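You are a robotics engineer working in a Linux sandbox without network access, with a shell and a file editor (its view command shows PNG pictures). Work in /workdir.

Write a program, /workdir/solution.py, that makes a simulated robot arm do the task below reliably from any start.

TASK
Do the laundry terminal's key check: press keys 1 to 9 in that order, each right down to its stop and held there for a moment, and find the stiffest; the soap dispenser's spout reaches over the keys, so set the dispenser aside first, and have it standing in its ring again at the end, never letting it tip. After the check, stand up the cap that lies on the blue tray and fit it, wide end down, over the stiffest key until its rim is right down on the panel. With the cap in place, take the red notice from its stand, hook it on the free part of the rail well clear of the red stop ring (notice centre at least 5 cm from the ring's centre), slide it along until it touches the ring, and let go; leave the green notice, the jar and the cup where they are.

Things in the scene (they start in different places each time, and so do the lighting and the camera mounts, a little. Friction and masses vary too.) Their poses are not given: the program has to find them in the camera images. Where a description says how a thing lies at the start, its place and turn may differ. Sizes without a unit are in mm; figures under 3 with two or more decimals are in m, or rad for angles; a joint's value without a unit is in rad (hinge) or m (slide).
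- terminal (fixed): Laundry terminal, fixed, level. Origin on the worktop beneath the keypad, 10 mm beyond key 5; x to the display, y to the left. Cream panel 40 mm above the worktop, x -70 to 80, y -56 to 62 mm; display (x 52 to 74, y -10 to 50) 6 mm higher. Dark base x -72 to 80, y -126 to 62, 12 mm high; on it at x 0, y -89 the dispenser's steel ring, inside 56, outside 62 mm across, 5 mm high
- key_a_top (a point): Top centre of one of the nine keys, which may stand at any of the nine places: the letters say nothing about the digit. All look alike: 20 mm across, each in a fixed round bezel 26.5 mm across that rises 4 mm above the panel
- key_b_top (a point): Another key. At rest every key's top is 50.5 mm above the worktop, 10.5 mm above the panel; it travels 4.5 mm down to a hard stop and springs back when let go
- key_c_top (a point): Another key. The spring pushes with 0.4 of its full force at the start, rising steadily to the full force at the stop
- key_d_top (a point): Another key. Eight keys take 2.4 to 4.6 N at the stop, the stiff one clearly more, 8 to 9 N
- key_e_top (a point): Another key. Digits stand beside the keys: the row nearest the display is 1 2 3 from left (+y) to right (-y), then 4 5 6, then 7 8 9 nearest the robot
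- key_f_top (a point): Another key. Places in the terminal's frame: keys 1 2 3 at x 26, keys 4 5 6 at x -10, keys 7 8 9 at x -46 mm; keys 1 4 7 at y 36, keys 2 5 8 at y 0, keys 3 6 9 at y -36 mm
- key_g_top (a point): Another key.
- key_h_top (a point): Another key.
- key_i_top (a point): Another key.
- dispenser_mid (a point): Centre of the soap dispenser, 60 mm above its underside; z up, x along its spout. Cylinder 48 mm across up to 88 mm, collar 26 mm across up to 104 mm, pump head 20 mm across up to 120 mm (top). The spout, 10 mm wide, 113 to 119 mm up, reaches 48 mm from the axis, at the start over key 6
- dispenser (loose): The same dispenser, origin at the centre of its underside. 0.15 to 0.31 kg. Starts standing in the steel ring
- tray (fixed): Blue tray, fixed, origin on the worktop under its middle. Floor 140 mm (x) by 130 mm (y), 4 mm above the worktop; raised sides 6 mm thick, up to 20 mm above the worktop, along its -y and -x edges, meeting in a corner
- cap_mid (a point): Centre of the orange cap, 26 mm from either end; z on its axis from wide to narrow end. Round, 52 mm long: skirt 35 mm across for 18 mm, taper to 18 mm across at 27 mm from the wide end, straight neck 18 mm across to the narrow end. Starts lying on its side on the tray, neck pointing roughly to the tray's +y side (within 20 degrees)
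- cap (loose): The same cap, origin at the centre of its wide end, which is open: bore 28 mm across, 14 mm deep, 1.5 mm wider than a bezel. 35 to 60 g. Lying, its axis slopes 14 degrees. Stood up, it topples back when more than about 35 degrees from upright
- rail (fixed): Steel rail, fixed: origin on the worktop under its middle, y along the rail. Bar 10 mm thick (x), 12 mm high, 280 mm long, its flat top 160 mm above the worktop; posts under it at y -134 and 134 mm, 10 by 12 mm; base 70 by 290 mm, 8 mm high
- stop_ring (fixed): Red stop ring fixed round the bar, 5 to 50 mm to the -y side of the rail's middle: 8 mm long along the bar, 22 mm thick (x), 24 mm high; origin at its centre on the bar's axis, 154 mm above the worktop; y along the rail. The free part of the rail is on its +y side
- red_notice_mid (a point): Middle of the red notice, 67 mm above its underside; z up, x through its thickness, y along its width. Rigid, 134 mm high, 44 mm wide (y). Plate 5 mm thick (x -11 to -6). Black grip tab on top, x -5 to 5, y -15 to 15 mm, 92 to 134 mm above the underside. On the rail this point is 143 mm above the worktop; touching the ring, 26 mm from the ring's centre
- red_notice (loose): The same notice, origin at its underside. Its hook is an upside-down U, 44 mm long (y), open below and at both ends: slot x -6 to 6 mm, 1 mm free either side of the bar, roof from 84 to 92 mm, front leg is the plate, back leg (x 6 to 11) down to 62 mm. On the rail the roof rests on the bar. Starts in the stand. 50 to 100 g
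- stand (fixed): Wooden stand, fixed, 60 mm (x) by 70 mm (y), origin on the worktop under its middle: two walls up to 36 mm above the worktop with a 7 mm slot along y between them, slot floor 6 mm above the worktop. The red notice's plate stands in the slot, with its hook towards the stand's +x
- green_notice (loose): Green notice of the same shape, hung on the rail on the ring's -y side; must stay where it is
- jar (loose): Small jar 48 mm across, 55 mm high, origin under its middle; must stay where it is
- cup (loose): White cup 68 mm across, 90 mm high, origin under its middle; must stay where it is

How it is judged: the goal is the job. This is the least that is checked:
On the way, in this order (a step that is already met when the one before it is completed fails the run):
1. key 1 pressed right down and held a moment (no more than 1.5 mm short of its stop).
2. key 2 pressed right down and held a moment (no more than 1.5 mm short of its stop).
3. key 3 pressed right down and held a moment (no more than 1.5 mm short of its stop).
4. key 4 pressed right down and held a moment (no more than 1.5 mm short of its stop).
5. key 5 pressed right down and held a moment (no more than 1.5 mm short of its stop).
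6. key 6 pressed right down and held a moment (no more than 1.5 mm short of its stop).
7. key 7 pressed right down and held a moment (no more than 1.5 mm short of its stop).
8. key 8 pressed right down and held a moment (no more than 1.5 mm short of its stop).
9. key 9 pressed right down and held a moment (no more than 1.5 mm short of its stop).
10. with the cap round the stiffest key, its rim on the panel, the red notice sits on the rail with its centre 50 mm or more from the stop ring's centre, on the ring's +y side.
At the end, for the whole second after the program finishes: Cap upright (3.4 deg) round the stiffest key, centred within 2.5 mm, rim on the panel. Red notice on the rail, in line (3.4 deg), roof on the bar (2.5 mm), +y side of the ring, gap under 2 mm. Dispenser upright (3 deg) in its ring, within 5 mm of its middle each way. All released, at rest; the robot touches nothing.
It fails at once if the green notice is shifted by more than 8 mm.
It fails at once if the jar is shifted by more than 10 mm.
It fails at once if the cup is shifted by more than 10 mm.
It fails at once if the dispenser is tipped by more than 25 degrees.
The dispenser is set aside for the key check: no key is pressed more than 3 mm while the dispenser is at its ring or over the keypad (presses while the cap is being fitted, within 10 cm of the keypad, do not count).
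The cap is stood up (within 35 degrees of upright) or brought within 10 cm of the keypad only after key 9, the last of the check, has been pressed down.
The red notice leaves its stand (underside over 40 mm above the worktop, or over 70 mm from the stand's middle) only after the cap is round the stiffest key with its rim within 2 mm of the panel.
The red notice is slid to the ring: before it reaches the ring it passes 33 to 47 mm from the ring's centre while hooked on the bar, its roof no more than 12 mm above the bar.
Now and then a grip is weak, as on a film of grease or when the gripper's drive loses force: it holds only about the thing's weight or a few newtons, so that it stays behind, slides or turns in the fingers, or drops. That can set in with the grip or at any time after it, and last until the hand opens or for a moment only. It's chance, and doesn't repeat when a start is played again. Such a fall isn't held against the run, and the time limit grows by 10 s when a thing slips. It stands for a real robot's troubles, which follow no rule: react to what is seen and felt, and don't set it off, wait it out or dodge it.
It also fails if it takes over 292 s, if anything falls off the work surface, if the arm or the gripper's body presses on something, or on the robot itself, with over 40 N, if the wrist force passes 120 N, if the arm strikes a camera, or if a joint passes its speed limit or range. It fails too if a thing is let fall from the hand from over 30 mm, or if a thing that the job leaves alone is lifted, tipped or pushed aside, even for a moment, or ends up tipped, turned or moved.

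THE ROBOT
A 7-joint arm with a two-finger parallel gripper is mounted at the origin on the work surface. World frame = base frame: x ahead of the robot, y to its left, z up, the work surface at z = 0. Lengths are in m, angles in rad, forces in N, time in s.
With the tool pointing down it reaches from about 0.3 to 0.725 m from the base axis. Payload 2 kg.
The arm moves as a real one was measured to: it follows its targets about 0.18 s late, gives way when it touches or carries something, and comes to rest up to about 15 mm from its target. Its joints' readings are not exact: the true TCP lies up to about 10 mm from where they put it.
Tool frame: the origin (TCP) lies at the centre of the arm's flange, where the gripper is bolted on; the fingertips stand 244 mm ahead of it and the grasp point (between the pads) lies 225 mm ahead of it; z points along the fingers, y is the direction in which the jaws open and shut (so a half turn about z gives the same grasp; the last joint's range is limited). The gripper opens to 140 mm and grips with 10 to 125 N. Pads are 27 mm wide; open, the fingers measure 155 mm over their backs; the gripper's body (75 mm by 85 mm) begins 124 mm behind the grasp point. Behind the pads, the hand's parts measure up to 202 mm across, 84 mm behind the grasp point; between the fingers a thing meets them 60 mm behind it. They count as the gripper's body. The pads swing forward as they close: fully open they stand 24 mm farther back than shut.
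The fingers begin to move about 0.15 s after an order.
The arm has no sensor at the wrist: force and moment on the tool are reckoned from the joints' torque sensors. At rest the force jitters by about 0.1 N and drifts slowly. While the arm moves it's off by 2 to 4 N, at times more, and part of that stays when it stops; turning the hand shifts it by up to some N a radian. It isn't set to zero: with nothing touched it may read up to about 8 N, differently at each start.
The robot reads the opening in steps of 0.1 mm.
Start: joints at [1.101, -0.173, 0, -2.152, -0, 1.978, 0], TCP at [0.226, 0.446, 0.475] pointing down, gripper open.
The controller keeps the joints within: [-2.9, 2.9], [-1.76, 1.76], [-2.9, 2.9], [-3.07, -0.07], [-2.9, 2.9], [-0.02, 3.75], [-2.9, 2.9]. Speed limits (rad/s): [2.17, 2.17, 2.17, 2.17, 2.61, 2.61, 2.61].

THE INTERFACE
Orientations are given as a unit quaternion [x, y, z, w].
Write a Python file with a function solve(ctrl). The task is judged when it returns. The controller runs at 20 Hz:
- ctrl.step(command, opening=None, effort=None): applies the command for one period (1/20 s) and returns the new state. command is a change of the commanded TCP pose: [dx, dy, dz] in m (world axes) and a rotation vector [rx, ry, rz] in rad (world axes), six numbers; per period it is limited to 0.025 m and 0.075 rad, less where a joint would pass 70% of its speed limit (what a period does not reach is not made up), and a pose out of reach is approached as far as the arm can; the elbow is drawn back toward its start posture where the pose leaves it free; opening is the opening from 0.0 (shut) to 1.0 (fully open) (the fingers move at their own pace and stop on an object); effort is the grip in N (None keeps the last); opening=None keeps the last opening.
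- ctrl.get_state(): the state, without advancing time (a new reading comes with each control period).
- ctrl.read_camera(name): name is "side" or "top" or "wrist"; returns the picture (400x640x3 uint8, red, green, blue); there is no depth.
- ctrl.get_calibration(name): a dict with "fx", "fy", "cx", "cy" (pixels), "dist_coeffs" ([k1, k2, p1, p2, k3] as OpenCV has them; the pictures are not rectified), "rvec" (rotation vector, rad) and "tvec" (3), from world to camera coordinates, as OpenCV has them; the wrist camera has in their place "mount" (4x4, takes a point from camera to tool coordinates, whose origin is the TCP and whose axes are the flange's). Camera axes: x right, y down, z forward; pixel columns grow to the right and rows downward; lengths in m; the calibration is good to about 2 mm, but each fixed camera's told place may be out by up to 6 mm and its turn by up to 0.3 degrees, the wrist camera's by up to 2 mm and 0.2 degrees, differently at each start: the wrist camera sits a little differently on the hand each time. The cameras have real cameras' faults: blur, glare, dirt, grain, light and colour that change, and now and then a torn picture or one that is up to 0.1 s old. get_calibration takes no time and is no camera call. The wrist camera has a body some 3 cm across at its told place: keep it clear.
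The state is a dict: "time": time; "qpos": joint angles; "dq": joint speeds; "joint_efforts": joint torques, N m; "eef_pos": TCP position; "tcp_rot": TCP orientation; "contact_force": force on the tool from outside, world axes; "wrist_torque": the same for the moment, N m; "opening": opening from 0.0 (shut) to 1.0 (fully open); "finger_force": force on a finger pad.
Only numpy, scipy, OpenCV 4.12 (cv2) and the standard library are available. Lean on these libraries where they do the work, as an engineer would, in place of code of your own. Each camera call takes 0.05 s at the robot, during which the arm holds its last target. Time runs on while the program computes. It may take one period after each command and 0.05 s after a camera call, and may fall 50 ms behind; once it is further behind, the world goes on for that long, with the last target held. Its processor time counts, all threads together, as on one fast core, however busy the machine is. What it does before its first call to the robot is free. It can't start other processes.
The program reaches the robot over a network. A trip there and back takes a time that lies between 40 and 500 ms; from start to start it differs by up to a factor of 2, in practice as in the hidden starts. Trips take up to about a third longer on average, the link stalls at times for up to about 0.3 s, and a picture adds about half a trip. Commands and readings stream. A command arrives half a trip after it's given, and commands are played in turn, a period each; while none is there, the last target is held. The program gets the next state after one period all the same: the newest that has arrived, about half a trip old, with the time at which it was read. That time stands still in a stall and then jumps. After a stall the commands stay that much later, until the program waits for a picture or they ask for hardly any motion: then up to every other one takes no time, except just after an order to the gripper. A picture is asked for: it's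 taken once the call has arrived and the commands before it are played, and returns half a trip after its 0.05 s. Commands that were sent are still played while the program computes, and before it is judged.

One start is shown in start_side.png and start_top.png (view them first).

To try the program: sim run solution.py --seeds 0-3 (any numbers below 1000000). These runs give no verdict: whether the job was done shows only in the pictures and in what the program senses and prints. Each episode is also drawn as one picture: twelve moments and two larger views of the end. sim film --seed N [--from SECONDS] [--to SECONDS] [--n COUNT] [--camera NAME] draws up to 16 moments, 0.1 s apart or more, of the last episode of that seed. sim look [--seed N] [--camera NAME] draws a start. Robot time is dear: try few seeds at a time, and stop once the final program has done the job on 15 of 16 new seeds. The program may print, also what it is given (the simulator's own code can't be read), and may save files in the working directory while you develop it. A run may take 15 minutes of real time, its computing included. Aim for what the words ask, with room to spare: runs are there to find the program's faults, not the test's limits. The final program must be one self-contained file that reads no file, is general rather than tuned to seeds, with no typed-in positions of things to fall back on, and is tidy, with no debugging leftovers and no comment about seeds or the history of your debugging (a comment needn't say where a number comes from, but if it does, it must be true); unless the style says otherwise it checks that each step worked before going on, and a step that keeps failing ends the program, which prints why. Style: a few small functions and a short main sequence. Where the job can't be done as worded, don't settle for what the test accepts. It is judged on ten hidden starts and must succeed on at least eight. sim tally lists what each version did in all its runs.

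View /workdir/start_side.png

View /workdir/start_top.png

```bash
cd /workdir; ls -la; sim --help; sim run --help; sim look --help; sim film --help; nproc; python3 -V; python3 -c "import scipy,numpy;print(scipy.__version__,numpy.__version__)"; pip list 2>/dev/null
```

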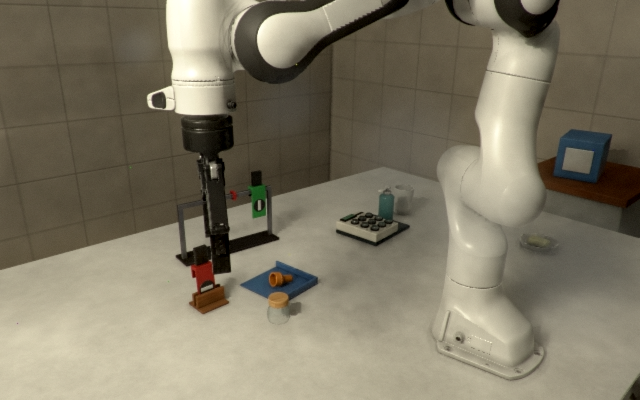

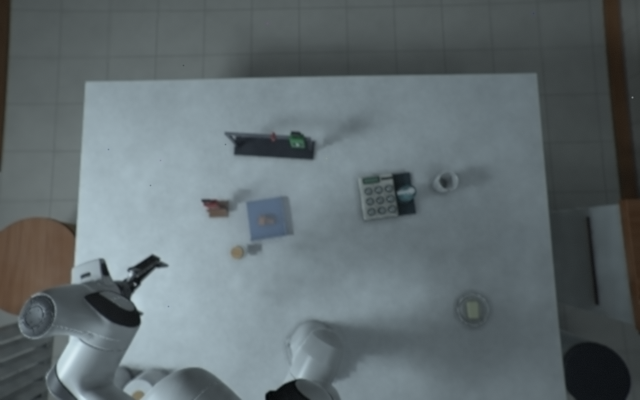

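```text
total 560
drwxr-xr-x  3 agent agent   4096 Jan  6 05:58 .
drwxr-xr-x 23 root  root    4096 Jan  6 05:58 ..
drwxr-xr-x  2 agent agent   4096 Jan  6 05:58 pics
-rw-r--r--  1 agent agent 335964 Jan  1  1970 start_side.png
-rw-r--r--  1 agent agent 218332 Jan  1  1970 start_top.png
usage: sim [-h] {run,look,film,tally} ...

positional arguments:
  {run,look,film,tally}

options:
  -h, --help            show this help message and exit
usage: sim run [-h] [--seeds SEEDS] [--film] program

positional arguments:
  program

options:
  -h, --help     show this help message and exit
  --seeds SEEDS
  --film
usage: sim look [-h] [--seed SEED] [--camera CAMERA]

options:
  -h, --help       show this help message and exit
  --seed SEED
  --camera CAMERA
usage: sim film [-h] [--seed SEED] [--from START] [--to STOP] [--n N]
                [--camera CAMERA]

options:
  -h, --help       show this help message and exit
  --seed SEED
  --from START
  --to STOP
  --n N
  --camera CAMERA
4
Python 3.13.15
1.16.1 2.3.5
```

```bash
cd /workdir; for s in 0 1 2 3 4 5; do sim look --seed $s --camera top; done; sim look --seed 1 --camera wrist; sim look --seed 1; ls pics; sim tally
```

```text
picture: /workdir/pics/look_1.png
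picture: /workdir/pics/look_2.png
picture: /workdir/pics/look_3.png
picture: /workdir/pics/look_4.png
picture: /workdir/pics/look_5.png
picture: /workdir/pics/look_6.png
picture: /workdir/pics/look_7.png
picture: /workdir/pics/look_8.png
look_1.png
look_2.png
look_3.png
look_4.png
look_5.png
look_6.png
look_7.png
look_8.png
no runs yet
```

```bash
cd /workdir; python3 -c "
import cv2,numpy as np
im=[cv2.imread(f'pics/look_{i}.png') for i in range(1,9)]
print([i.shape for i in im])
cv2.imwrite('m.png',np.vstack([np.hstack(im[0:2]),np.hstack(im[2:4]),np.hstack(im[4:6])]))"
```

View /workdir/m.png

View /workdir/pics/look_7.png

View /workdir/pics/look_8.png

```text
[(400, 640, 3), (400, 640, 3), (400, 640, 3), (400, 640, 3), (400, 640, 3), (400, 640, 3), (400, 640, 3), (400, 640, 3)]
```

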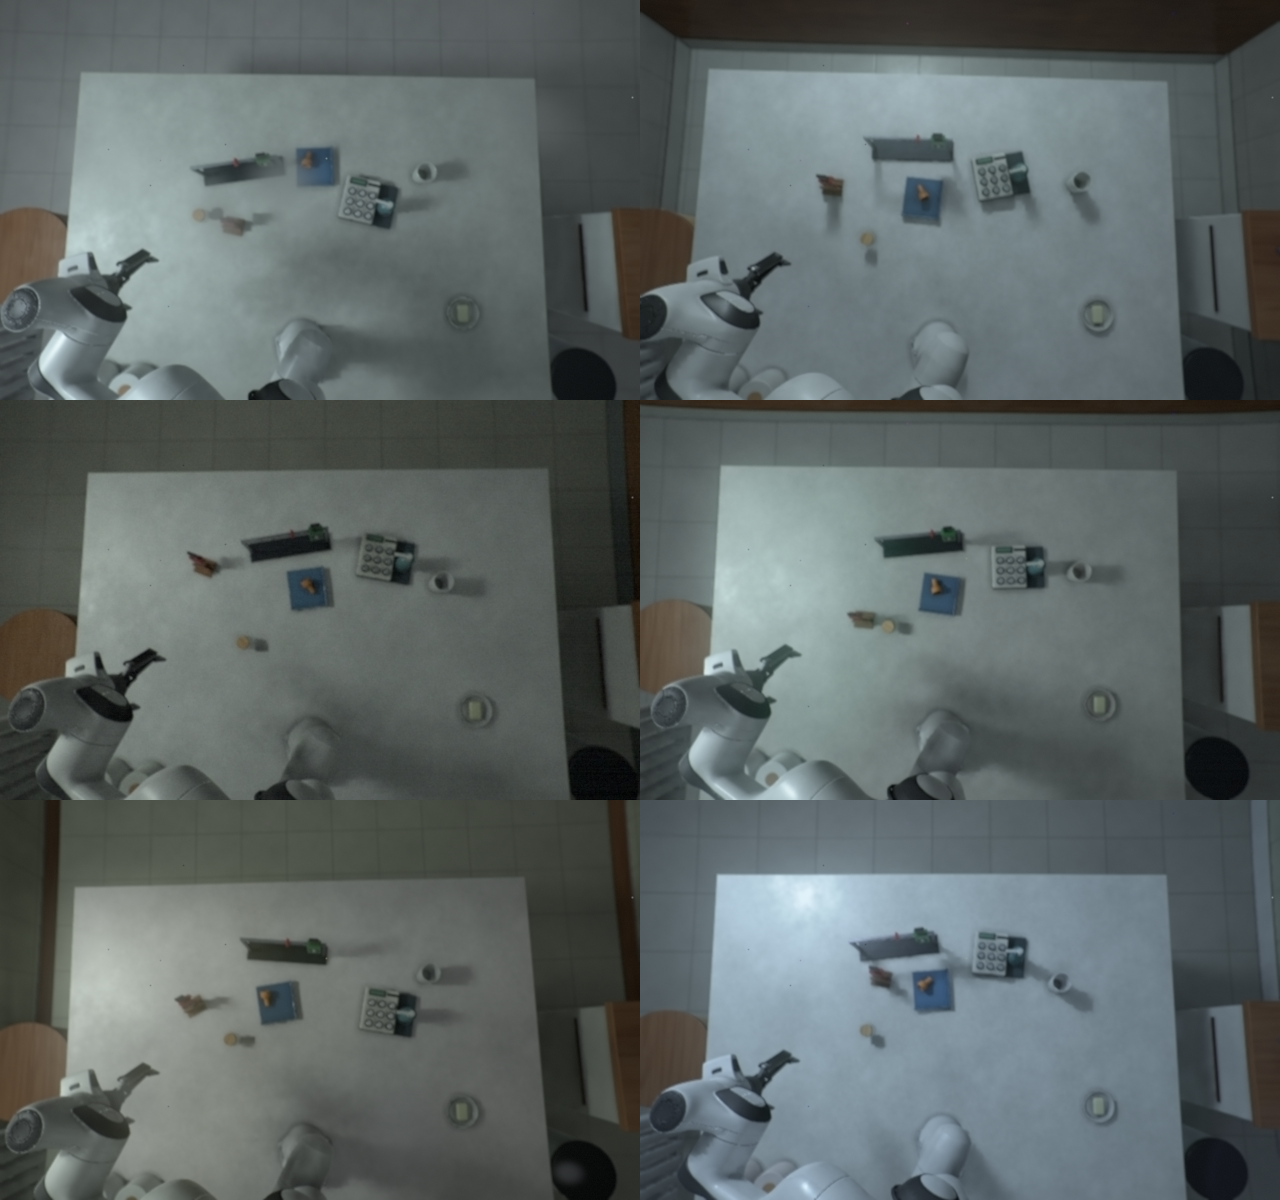

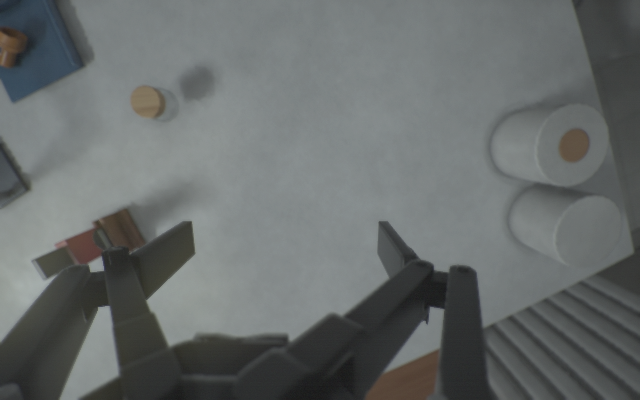

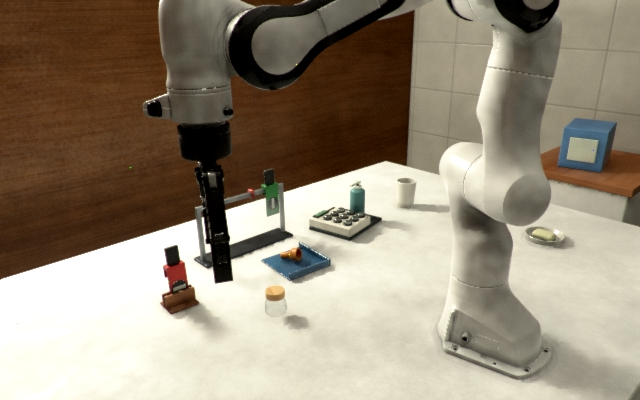

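```bash
cd /workdir; mkdir -p dev data; cat > dev/p0.py <<'E'
import numpy as np, pickle, time, os, cv2
def solve(ctrl):
    np.set_printoptions(precision=4,suppress=True)
    cal={n:ctrl.get_calibration(n) for n in ('side','top','wrist')}
    s=ctrl.get_state()
    print(cal); print(s); print(os.getcwd())
    im={}
    for n in cal:
        im[n]=[ctrl.read_camera(n)]; print(ctrl.get_state()['time'])
    pickle.dump((cal,s,im),open('/workdir/data/s_%d.pkl'%time.time_ns(),'wb'))
E
time sim run dev/p0.py --seeds 0-1; ls data
```

```text
seed 0: ran (2.01 s)
  peaks (forces smoothed over 0.04 s; joint_speed as a share of its limit): {'wrist_N': 0.05, 'joint_speed': 0.0}
  printed:
    {'side': {'fx': 504.2222222222223, 'fy': 504.2222222222223, 'cx': 333.5, 'cy': 211.38888888888889, 'dist_coeffs': array([-0.0024,  0.    ,  0.    ,  0.    ,  0.    ]), 'rvec': array([ 0.9008, -2.1119,  1.4089]), 'tvec': array([0.2903, 0.2425, 1.0583])}, 'top': {'fx': 354.90000000000003, 'fy': 354.90000000000003, 'cx': 319.5, 'cy': 199.5, 'dist_coeffs': array([-0.05,  0.06,  0.  ,  0.  ,  0.  ]), 'rvec': array([ 2.1816, -2.1577,  0.1072]), 'tvec': array([-0.0574,  0.4829,  1.2203])}, 'wrist': {'fx': 278.11111111111114, 'fy': 282.05555555555554, 'cx': 319.5, 'cy': 199.5, 'dist_coeffs': array([-0.0428, -0.001 ,  0.    ,  0.    ,  0.    ]), 'mount': array([[-0.0002,  0.9761,  0.2172, -0.073 ],
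           [-1.    , -0.0003,  0.0005, -0.024 ],
           [ 0.0005, -0.2172,  0.9761,  0.0195],
           [ 0.    ,  0.    ,  0.    ,  1.    ]])}}
    {'time': 0.0, 'qpos': array([ 1.101 , -0.1741,  0.    , -2.1506, -0.    ,  1.9781,  0.    ]), 'dq': array([-0.0017, -0.0012, -0.0016,  0.0006,  0.0011,  0.0029,  0.0001]), 'joint_efforts': array([  0.5758, -27.2352,   0.3643,  24.4751,   0.9587,   2.0329,
            -0.0262]), 'eef_pos': array([0.2264, 0.4459, 0.4759]), 'tcp_rot': array([ 0.8523,  0.5231,  0.0006, -0.0004]), 'contact_force': array([ 2.1567,  2.4099, -3.9258]), 'wrist_torque': array([ 0.278 , -0.5228, -0.1691]), 'finger_force': 0.0, 'opening': 1.0}
    /workdir
    0.1667
    0.4083
    0.6417
seed 1: ran (2.1 s)
  peaks (forces smoothed over 0.04 s; joint_speed as a share of its limit): {'wrist_N': 0.05, 'joint_speed': 0.0}
  printed:
    {'side': {'fx': 504.2222222222223, 'fy': 504.2222222222223, 'cx': 333.5, 'cy': 211.38888888888889, 'dist_coeffs': array([-0.0024,  0.    ,  0.    ,  0.    ,  0.    ]), 'rvec': array([ 0.8897, -2.1169,  1.4236]), 'tvec': array([0.2859, 0.2495, 1.0465])}, 'top': {'fx': 354.90000000000003, 'fy': 354.90000000000003, 'cx': 319.5, 'cy': 199.5, 'dist_coeffs': array([-0.05,  0.06,  0.  ,  0.  ,  0.  ]), 'rvec': array([ 2.197 , -2.163 ,  0.1395]), 'tvec': array([-0.0703,  0.4842,  1.1994])}, 'wrist': {'fx': 278.11111111111114, 'fy': 282.05555555555554, 'cx': 319.5, 'cy': 199.5, 'dist_coeffs': array([-0.0428, -0.001 ,  0.    ,  0.    ,  0.    ]), 'mount': array([[-0.0002,  0.9761,  0.2172, -0.073 ],
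           [-1.    , -0.0003,  0.0005, -0.024 ],
           [ 0.0005, -0.2172,  0.9761,  0.0195],
           [ 0.    ,  0.    ,  0.    ,  1.    ]])}}
    {'time': 0.0, 'qpos': array([ 1.101 , -0.174 ,  0.    , -2.1507,  0.    ,  1.9781, -0.    ]), 'dq': array([-0.0015, -0.0005,  0.0019,  0.0022,  0.0013,  0.0015,  0.0006]), 'joint_efforts': array([  0.9326, -25.5383,   0.7904,  24.9316,   0.7008,   3.1136,
            -0.0522]), 'eef_pos': array([0.2264, 0.4459, 0.4759]), 'tcp_rot': array([ 0.8523,  0.5231,  0.0006, -0.0004]), 'contact_force': array([-0.1206, -3.5347, -1.0457]), 'wrist_torque': array([-0.1562,  0.0569, -0.1906]), 'finger_force': 0.0, 'opening': 1.0}
    /workdir
    0.1917
    0.4333
    0.7333
2 run
s_1799215806824017624.pkl
s_1799215806986715811.pkl

real	0m9.769s
user	0m0.053s
sys	0m0.020s
```

```bash
cd /workdir; cat > dev/p1.py <<'E'
import numpy as np, pickle, time, os, cv2
from scipy.spatial.transform import Rotation as Rot
def down(yaw): return Rot.from_euler('z',yaw)*Rot.from_euler('x',np.pi)
def solve(ctrl):
    np.set_printoptions(precision=4,suppress=True)
    cal={n:ctrl.get_calibration(n) for n in ('side','top','wrist')}
    s=ctrl.get_state()
    C=dict(p=s['eef_pos'].copy(),R=Rot.from_quat(s['tcp_rot']))
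    log=[];ims=[]
    def step(p,R,**k):
        s=ctrl.step(np.r_[p-C['p'],(R*C['R'].inv()).as_rotvec()],**k); C['p']=p.copy();C['R']=R
        log.append((p.copy(),R.as_quat(),s))
    def move(p,R,T,**k):
        p0,R0=C['p'],C['R']; n=int(T*20); rv=(R*R0.inv()).as_rotvec()
        for i in range(1,n+1):
            u=i/n;u=u*u*(3-2*u)
            step(p0+(np.array(p)-p0)*u,Rot.from_rotvec(rv*u)*R0,**k)
    def wait(T,**k): move(C['p'],C['R'],T,**k)
    def snap(tag,n='wrist'):
        im=ctrl.read_camera(n); s=ctrl.get_state(); ims.append((tag,n,im,s))
        print(tag,s['time'],1e3*(s['eef_pos']-C['p']),np.degrees((Rot.from_quat(s['tcp_rot'])*C['R'].inv()).as_rotvec()),s['contact_force'])
    def ground(u,v,z):
        c=cal['top'];K=np.array([[c['fx'],0,c['cx']],[0,c['fy'],c['cy']],[0,0,1]])
        n=cv2.undistortPoints(np.array([[[u,v]]],float),K,c['dist_coeffs']).ravel()
        R=Rot.from_rotvec(c['rvec']).inv();o=-R.apply(c['tvec']);d=R.apply([*n,1]);return o+d*(z-o[2])/d[2]
    P=dict(stand=ground(193,188,.02),rail=ground(272,150,0),tray=ground(283,200,0),term=ground(355,179,.04))
    print(P)
    snap('top','top')
    for k,z in (('stand',.45),('rail',.49),('tray',.36),('term',.40)):
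        move([*P[k][:2],.49],down(0),2);move([*P[k][:2],z],down(0),1);wait(1);snap(k)
    snap('side','side')
    wait(1.5,opening=0.0,effort=40);snap('shut')
    move(C['p']+[0,0.02,-.07],down(0),1);wait(1);snap('low')
    for ax in range(3):
        for d in (.01,-.01):
            p0=C['p'].copy()
            for i in range(1,41): step(p0+np.eye(3)[ax]*d*i/40,C['R'])
            wait(.8); snap('ramp')
    pickle.dump((cal,log,ims),open('/workdir/data/p1.pkl','wb'))
E
time sim run dev/p1.py --seeds 1; python3 -c "
import pickle,cv2,numpy as np
cal,log,ims=pickle.load(open('data/p1.pkl','rb'))
im=[i[2][...,::-1] for i in ims]
cv2.imwrite('m.png',np.vstack([np.hstack(im[1:3]),np.hstack(im[3:5]),np.hstack(im[6:8])]))"; python3 -c "import matplotlib"
```

View /workdir/m.png

```text
seed 1: ran (41.8 s, 0.07 s of it while the program computed)
  peaks (forces smoothed over 0.04 s; joint_speed as a share of its limit): {'wrist_N': 1.04, 'joint_speed': 0.26}
  printed:
    {'stand': array([0.5185, 0.3765, 0.02  ]), 'rail': array([0.6627, 0.1089, 0.    ]), 'tray': array([0.4839, 0.0651, 0.    ]), 'term': array([ 0.5568, -0.1836,  0.04  ])}
    top 0.1917 [-0.006   0.0039 -0.0003] [-0.0002 -0.0001 -0.0003] [-0.2427 -3.5245 -1.1332]
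    stand 4.4917 [3.1402 0.7195 2.3613] [-0.4938  0.3476  0.8187] [-4.0458 -2.938  -2.3846]
    rail 8.8 [-4.2906  0.932  -1.1533] [ 0.173  -0.3927 -0.9106] [-3.993  -2.8987 -0.4921]
    tray 13.0917 [4.1098 2.6757 0.6264] [ 0.2736  0.7773 -1.5581] [-3.9974 -2.7687  0.5665]
    term 17.4083 [4.4407 1.0619 1.5468] [-0.5723  0.8243 -1.1415] [-4.0616 -2.7178 -0.5938]
    side 17.6833 [4.4258 1.0142 1.5218] [-0.5526  0.8206 -1.1425] [-4.0925 -2.6324 -0.6678]
    shut 19.4667 [4.4905 1.0197 1.3267] [-0.2662  0.7335 -1.1027] [-2.8961 -5.1806 -0.5449]
    low 21.7833 [ 3.6712 -0.6723  2.1529] [-0.1075  0.6396  0.6361] [-2.6684 -3.3557 -0.6667]
    ramp 24.8583 [-5.174   1.9746  1.9684] [-0.0535  0.4686  0.9175] [-3.4254 -2.9168 -0.5592]
    ramp 27.9667 [ 4.0928 -0.5412  1.9487] [-0.0338  0.4649  0.6611] [-2.8761 -3.4525 -1.9915]
    ramp 31.075 [ 5.6336 -2.9142  1.0155] [0.159  0.535  0.8121] [-3.1186 -1.8686 -1.4434]
    ramp 34.1667 [4.0981 1.6816 1.0236] [0.1612 0.5345 0.2602] [-4.1935 -3.1712 -1.1441]
    ramp 37.2583 [ 4.0728  1.5957 -4.1113] [0.0298 0.0739 0.252 ] [-3.3542 -3.6339 -2.0226]
    ramp 40.3583 [3.7205 1.5678 4.1257] [0.0829 0.2573 0.241 ] [-3.6921 -2.7275 -1.0547]
seed 1 drawn, picture: /workdir/pics/film_3_1.png
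1 run

real	0m49.163s
user	0m0.041s
sys	0m0.012s
Traceback (most recent call last):
  File "<string>", line 1, in <module>
    import matplotlib
ModuleNotFoundError: No module named 'matplotlib'
```

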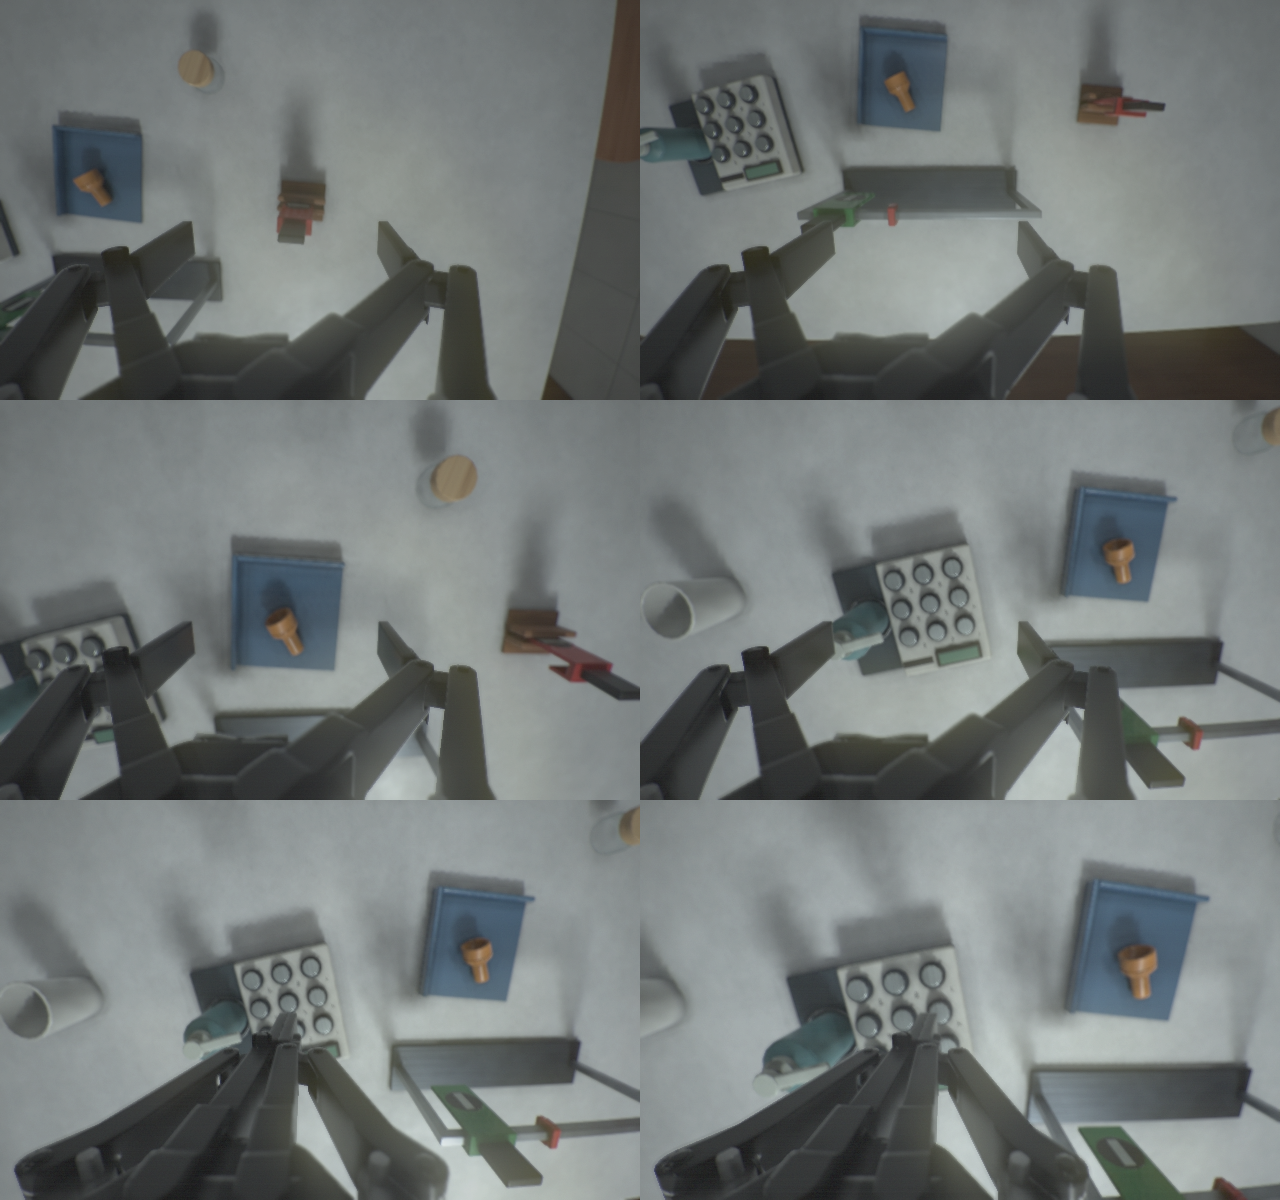

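```bash
cd /workdir; cat > dev/util.py <<'E'
import numpy as np, cv2
COL=[(200,0,0),(0,150,0),(0,0,220),(0,140,200),(160,0,160),(0,0,0),(150,150,0),(120,120,120),(0,220,120)]
def plot(series,title='',w=640,h=260,dots=False):
    im=np.full((h,w,3),255,np.uint8)
    X=np.concatenate([np.asarray(s[0],float) for s in series]);Y=np.concatenate([np.asarray(s[1],float) for s in series])
    x0,x1,y0,y1=X.min(),X.max()+1e-9,Y.min(),Y.max()+1e-9
    f=lambda x,y:np.c_[45+(np.asarray(x)-x0)/(x1-x0)*(w-55),h-20-(np.asarray(y)-y0)/(y1-y0)*(h-40)]
    def ticks(a,b):
        s=10**np.floor(np.log10((b-a)/5));s*=[k for k in(1,2,5,10) if (b-a)/(s*k)<=10][0];return np.arange(np.ceil(a/s),b/s)*s
    for t in ticks(x0,x1):
        u=int(f(t,y0)[0,0]);cv2.line(im,(u,20),(u,h-20),(225,)*3);cv2.putText(im,'%g'%round(t,5),(u-10,h-5),0,.35,(0,0,0))
    for t in ticks(y0,y1):
        v=int(f(x0,t)[0,1]);cv2.line(im,(45,v),(w,v),(225,)*3);cv2.putText(im,'%g'%round(t,5),(2,v+3),0,.35,(0,0,0))
    for i,s in enumerate(series):
        P=(f(*s)*16).astype(np.int32);cv2.polylines(im,[P],False,COL[i%9],1,16,4)
        if dots:
            for p in P: cv2.circle(im,tuple(map(int,p)),24,COL[i%9],-1,16,4)
    cv2.putText(im,title,(50,14),0,.45,(0,0,0));return im
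def grid(ims,n=2,out='/workdir/m.png'):
    ims=list(ims)
    while len(ims)%n: ims.append(np.zeros_like(ims[0]))
    cv2.imwrite(out,np.vstack([np.hstack(ims[i:i+n]) for i in range(0,len(ims),n)]))
DH=[(0,.333,0),(0,0,-1),(0,.316,1),(.0825,0,1),(-.0825,.384,-1),(0,0,1),(.088,.107,1)]
def fk(q):
    T=np.eye(4);F=[]
    for (a,d,al),t in zip(DH,q):
        ca,sa=1-abs(al),al;c,s=np.cos(t),np.sin(t)
        T=T@np.array([[c,-s,0,a],[s*ca,c*ca,-sa,-d*sa],[s*sa,c*sa,ca,d*ca],[0,0,0,1]]);F.append(T)
    F=np.array(F);J=np.vstack([np.cross(F[:,:3,2],T[:3,3]-F[:,:3,3]).T,F[:,:3,2].T]);return T,J
E
cat > dev/a1.py <<'E'
from util import *
import pickle
from scipy.spatial.transform import Rotation as Rot
cal,log,ims=pickle.load(open('data/p1.pkl','rb'))
t=np.array([l[2]['time'] for l in log]);q=np.array([l[2]['qpos'] for l in log])
print(fk(q[300])[0],log[300][2]['eef_pos'],Rot.from_quat(log[300][2]['tcp_rot']).as_matrix())
E=[]
for p,r,s in log:
    T,J=fk(s['qpos']);e=np.r_[p-s['eef_pos'],(Rot.from_quat(r)*Rot.from_quat(s['tcp_rot']).inv()).as_rotvec()]
    E.append(np.linalg.pinv(J)@e)
E=np.array(E);m=t>21.5
P=np.array([l[2]['eef_pos'] for l in log]);C=np.array([l[0] for l in log]);F=np.array([l[2]['contact_force'] for l in log])
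o=[plot([(t[m],1e3*(q[m,j]-q[m,j][0])),(t[m],1e3*(q[m,j]-q[m,j][0]+E[m,j]))],'q%d'%(j+1)) for j in range(7)]
o+=[plot([(t[m],1e3*(A[m,j]-C[m,j][0])) for A in (P,C) for j in range(3)]),plot([(t,F[:,j]) for j in range(3)],'F'),plot([(t[t<8],A[t<8,j]) for A in (P,C) for j in range(3)])]
grid(o);print(q[::60].round(3)); print(np.diff(t)[:80].round(3))
z=[cv2.resize(cv2.imread(f)[120:260,180:480],None,fx=2.1,fy=2.1,interpolation=2) for f in ['pics/look_%d.png'%i for i in range(1,7)]+['start_top.png']]
grid(z,2,'/workdir/m2.png')
E
python3 dev/a1.py
```

View /workdir/m.png

View /workdir/m2.png

```text
[[ 0.99966307 -0.0208492  -0.01546135  0.56124075]
 [-0.02107604 -0.99967044 -0.01465616 -0.18229914]
 [-0.01515069  0.01497708 -0.99977305  0.4258409 ]
 [ 0.          0.          0.          1.        ]] [ 0.56124128 -0.18229864  0.42587489] [[ 0.99966307 -0.0208492  -0.01546135]
 [-0.02107604 -0.99967044 -0.01465616]
 [-0.01515069  0.01497708 -0.99977305]]
[[ 1.101e+00 -1.740e-01 -0.000e+00 -2.151e+00 -0.000e+00  1.978e+00
   0.000e+00]
 [ 7.530e-01  2.770e-01 -1.430e-01 -1.620e+00  2.400e-02  1.886e+00
   5.910e-01]
 [ 3.220e-01  3.190e-01 -1.560e-01 -1.504e+00  2.700e-02  1.828e+00
   1.940e-01]
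 [ 2.140e-01  2.460e-01 -6.600e-02 -1.588e+00  2.700e-02  1.821e+00
   1.640e-01]
 [ 1.700e-01 -7.100e-02 -3.200e-02 -2.345e+00  6.000e-03  2.261e+00
   1.610e-01]
 [-1.690e-01  1.350e-01 -1.490e-01 -1.910e+00  1.000e-03  2.034e+00
  -2.970e-01]
 [-2.580e-01  1.560e-01 -5.500e-02 -1.958e+00  1.000e-03  2.106e+00
  -2.970e-01]
 [-2.590e-01  2.210e-01 -2.300e-02 -2.047e+00  1.000e-03  2.259e+00
  -2.970e-01]
 [-2.650e-01  2.220e-01 -1.900e-02 -2.047e+00  1.000e-03  2.261e+00
  -2.970e-01]
 [-2.670e-01  2.220e-01 -7.000e-03 -2.048e+00  1.000e-03  2.261e+00
  -2.900e-01]
 [-2.750e-01  2.220e-01 -4.000e-03 -2.049e+00  1.000e-03  2.261e+00
  -2.870e-01]
 [-2.770e-01  2.140e-01 -4.000e-03 -2.049e+00  1.000e-03  2.261e+00
  -2.870e-01]
 [-2.770e-01  2.160e-01 -4.000e-03 -2.050e+00  1.000e-03  2.261e+00
  -2.870e-01]]
[0.025 0.058 0.067 0.017 0.075 0.058 0.025 0.075 0.042 0.05  0.058 0.033
 0.05  0.067 0.042 0.042 0.058 0.058 0.025 0.042 0.075 0.058 0.042 0.058
 0.017 0.075 0.05  0.042 0.058 0.058 0.05  0.05  0.042 0.05  0.05  0.058
 0.042 0.05  0.05  0.05  0.05  0.05  0.058 0.042 0.05  0.042 0.058 0.05
 0.05  0.05  0.05  0.05  0.05  0.05  0.042 0.05  0.067 0.05  0.017 0.067
 0.058 0.05  0.058 0.033 0.058 0.05  0.05  0.058 0.042 0.05  0.058 0.033
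 0.058 0.05  0.058 0.05  0.042 0.05  0.05  0.35 ]
```

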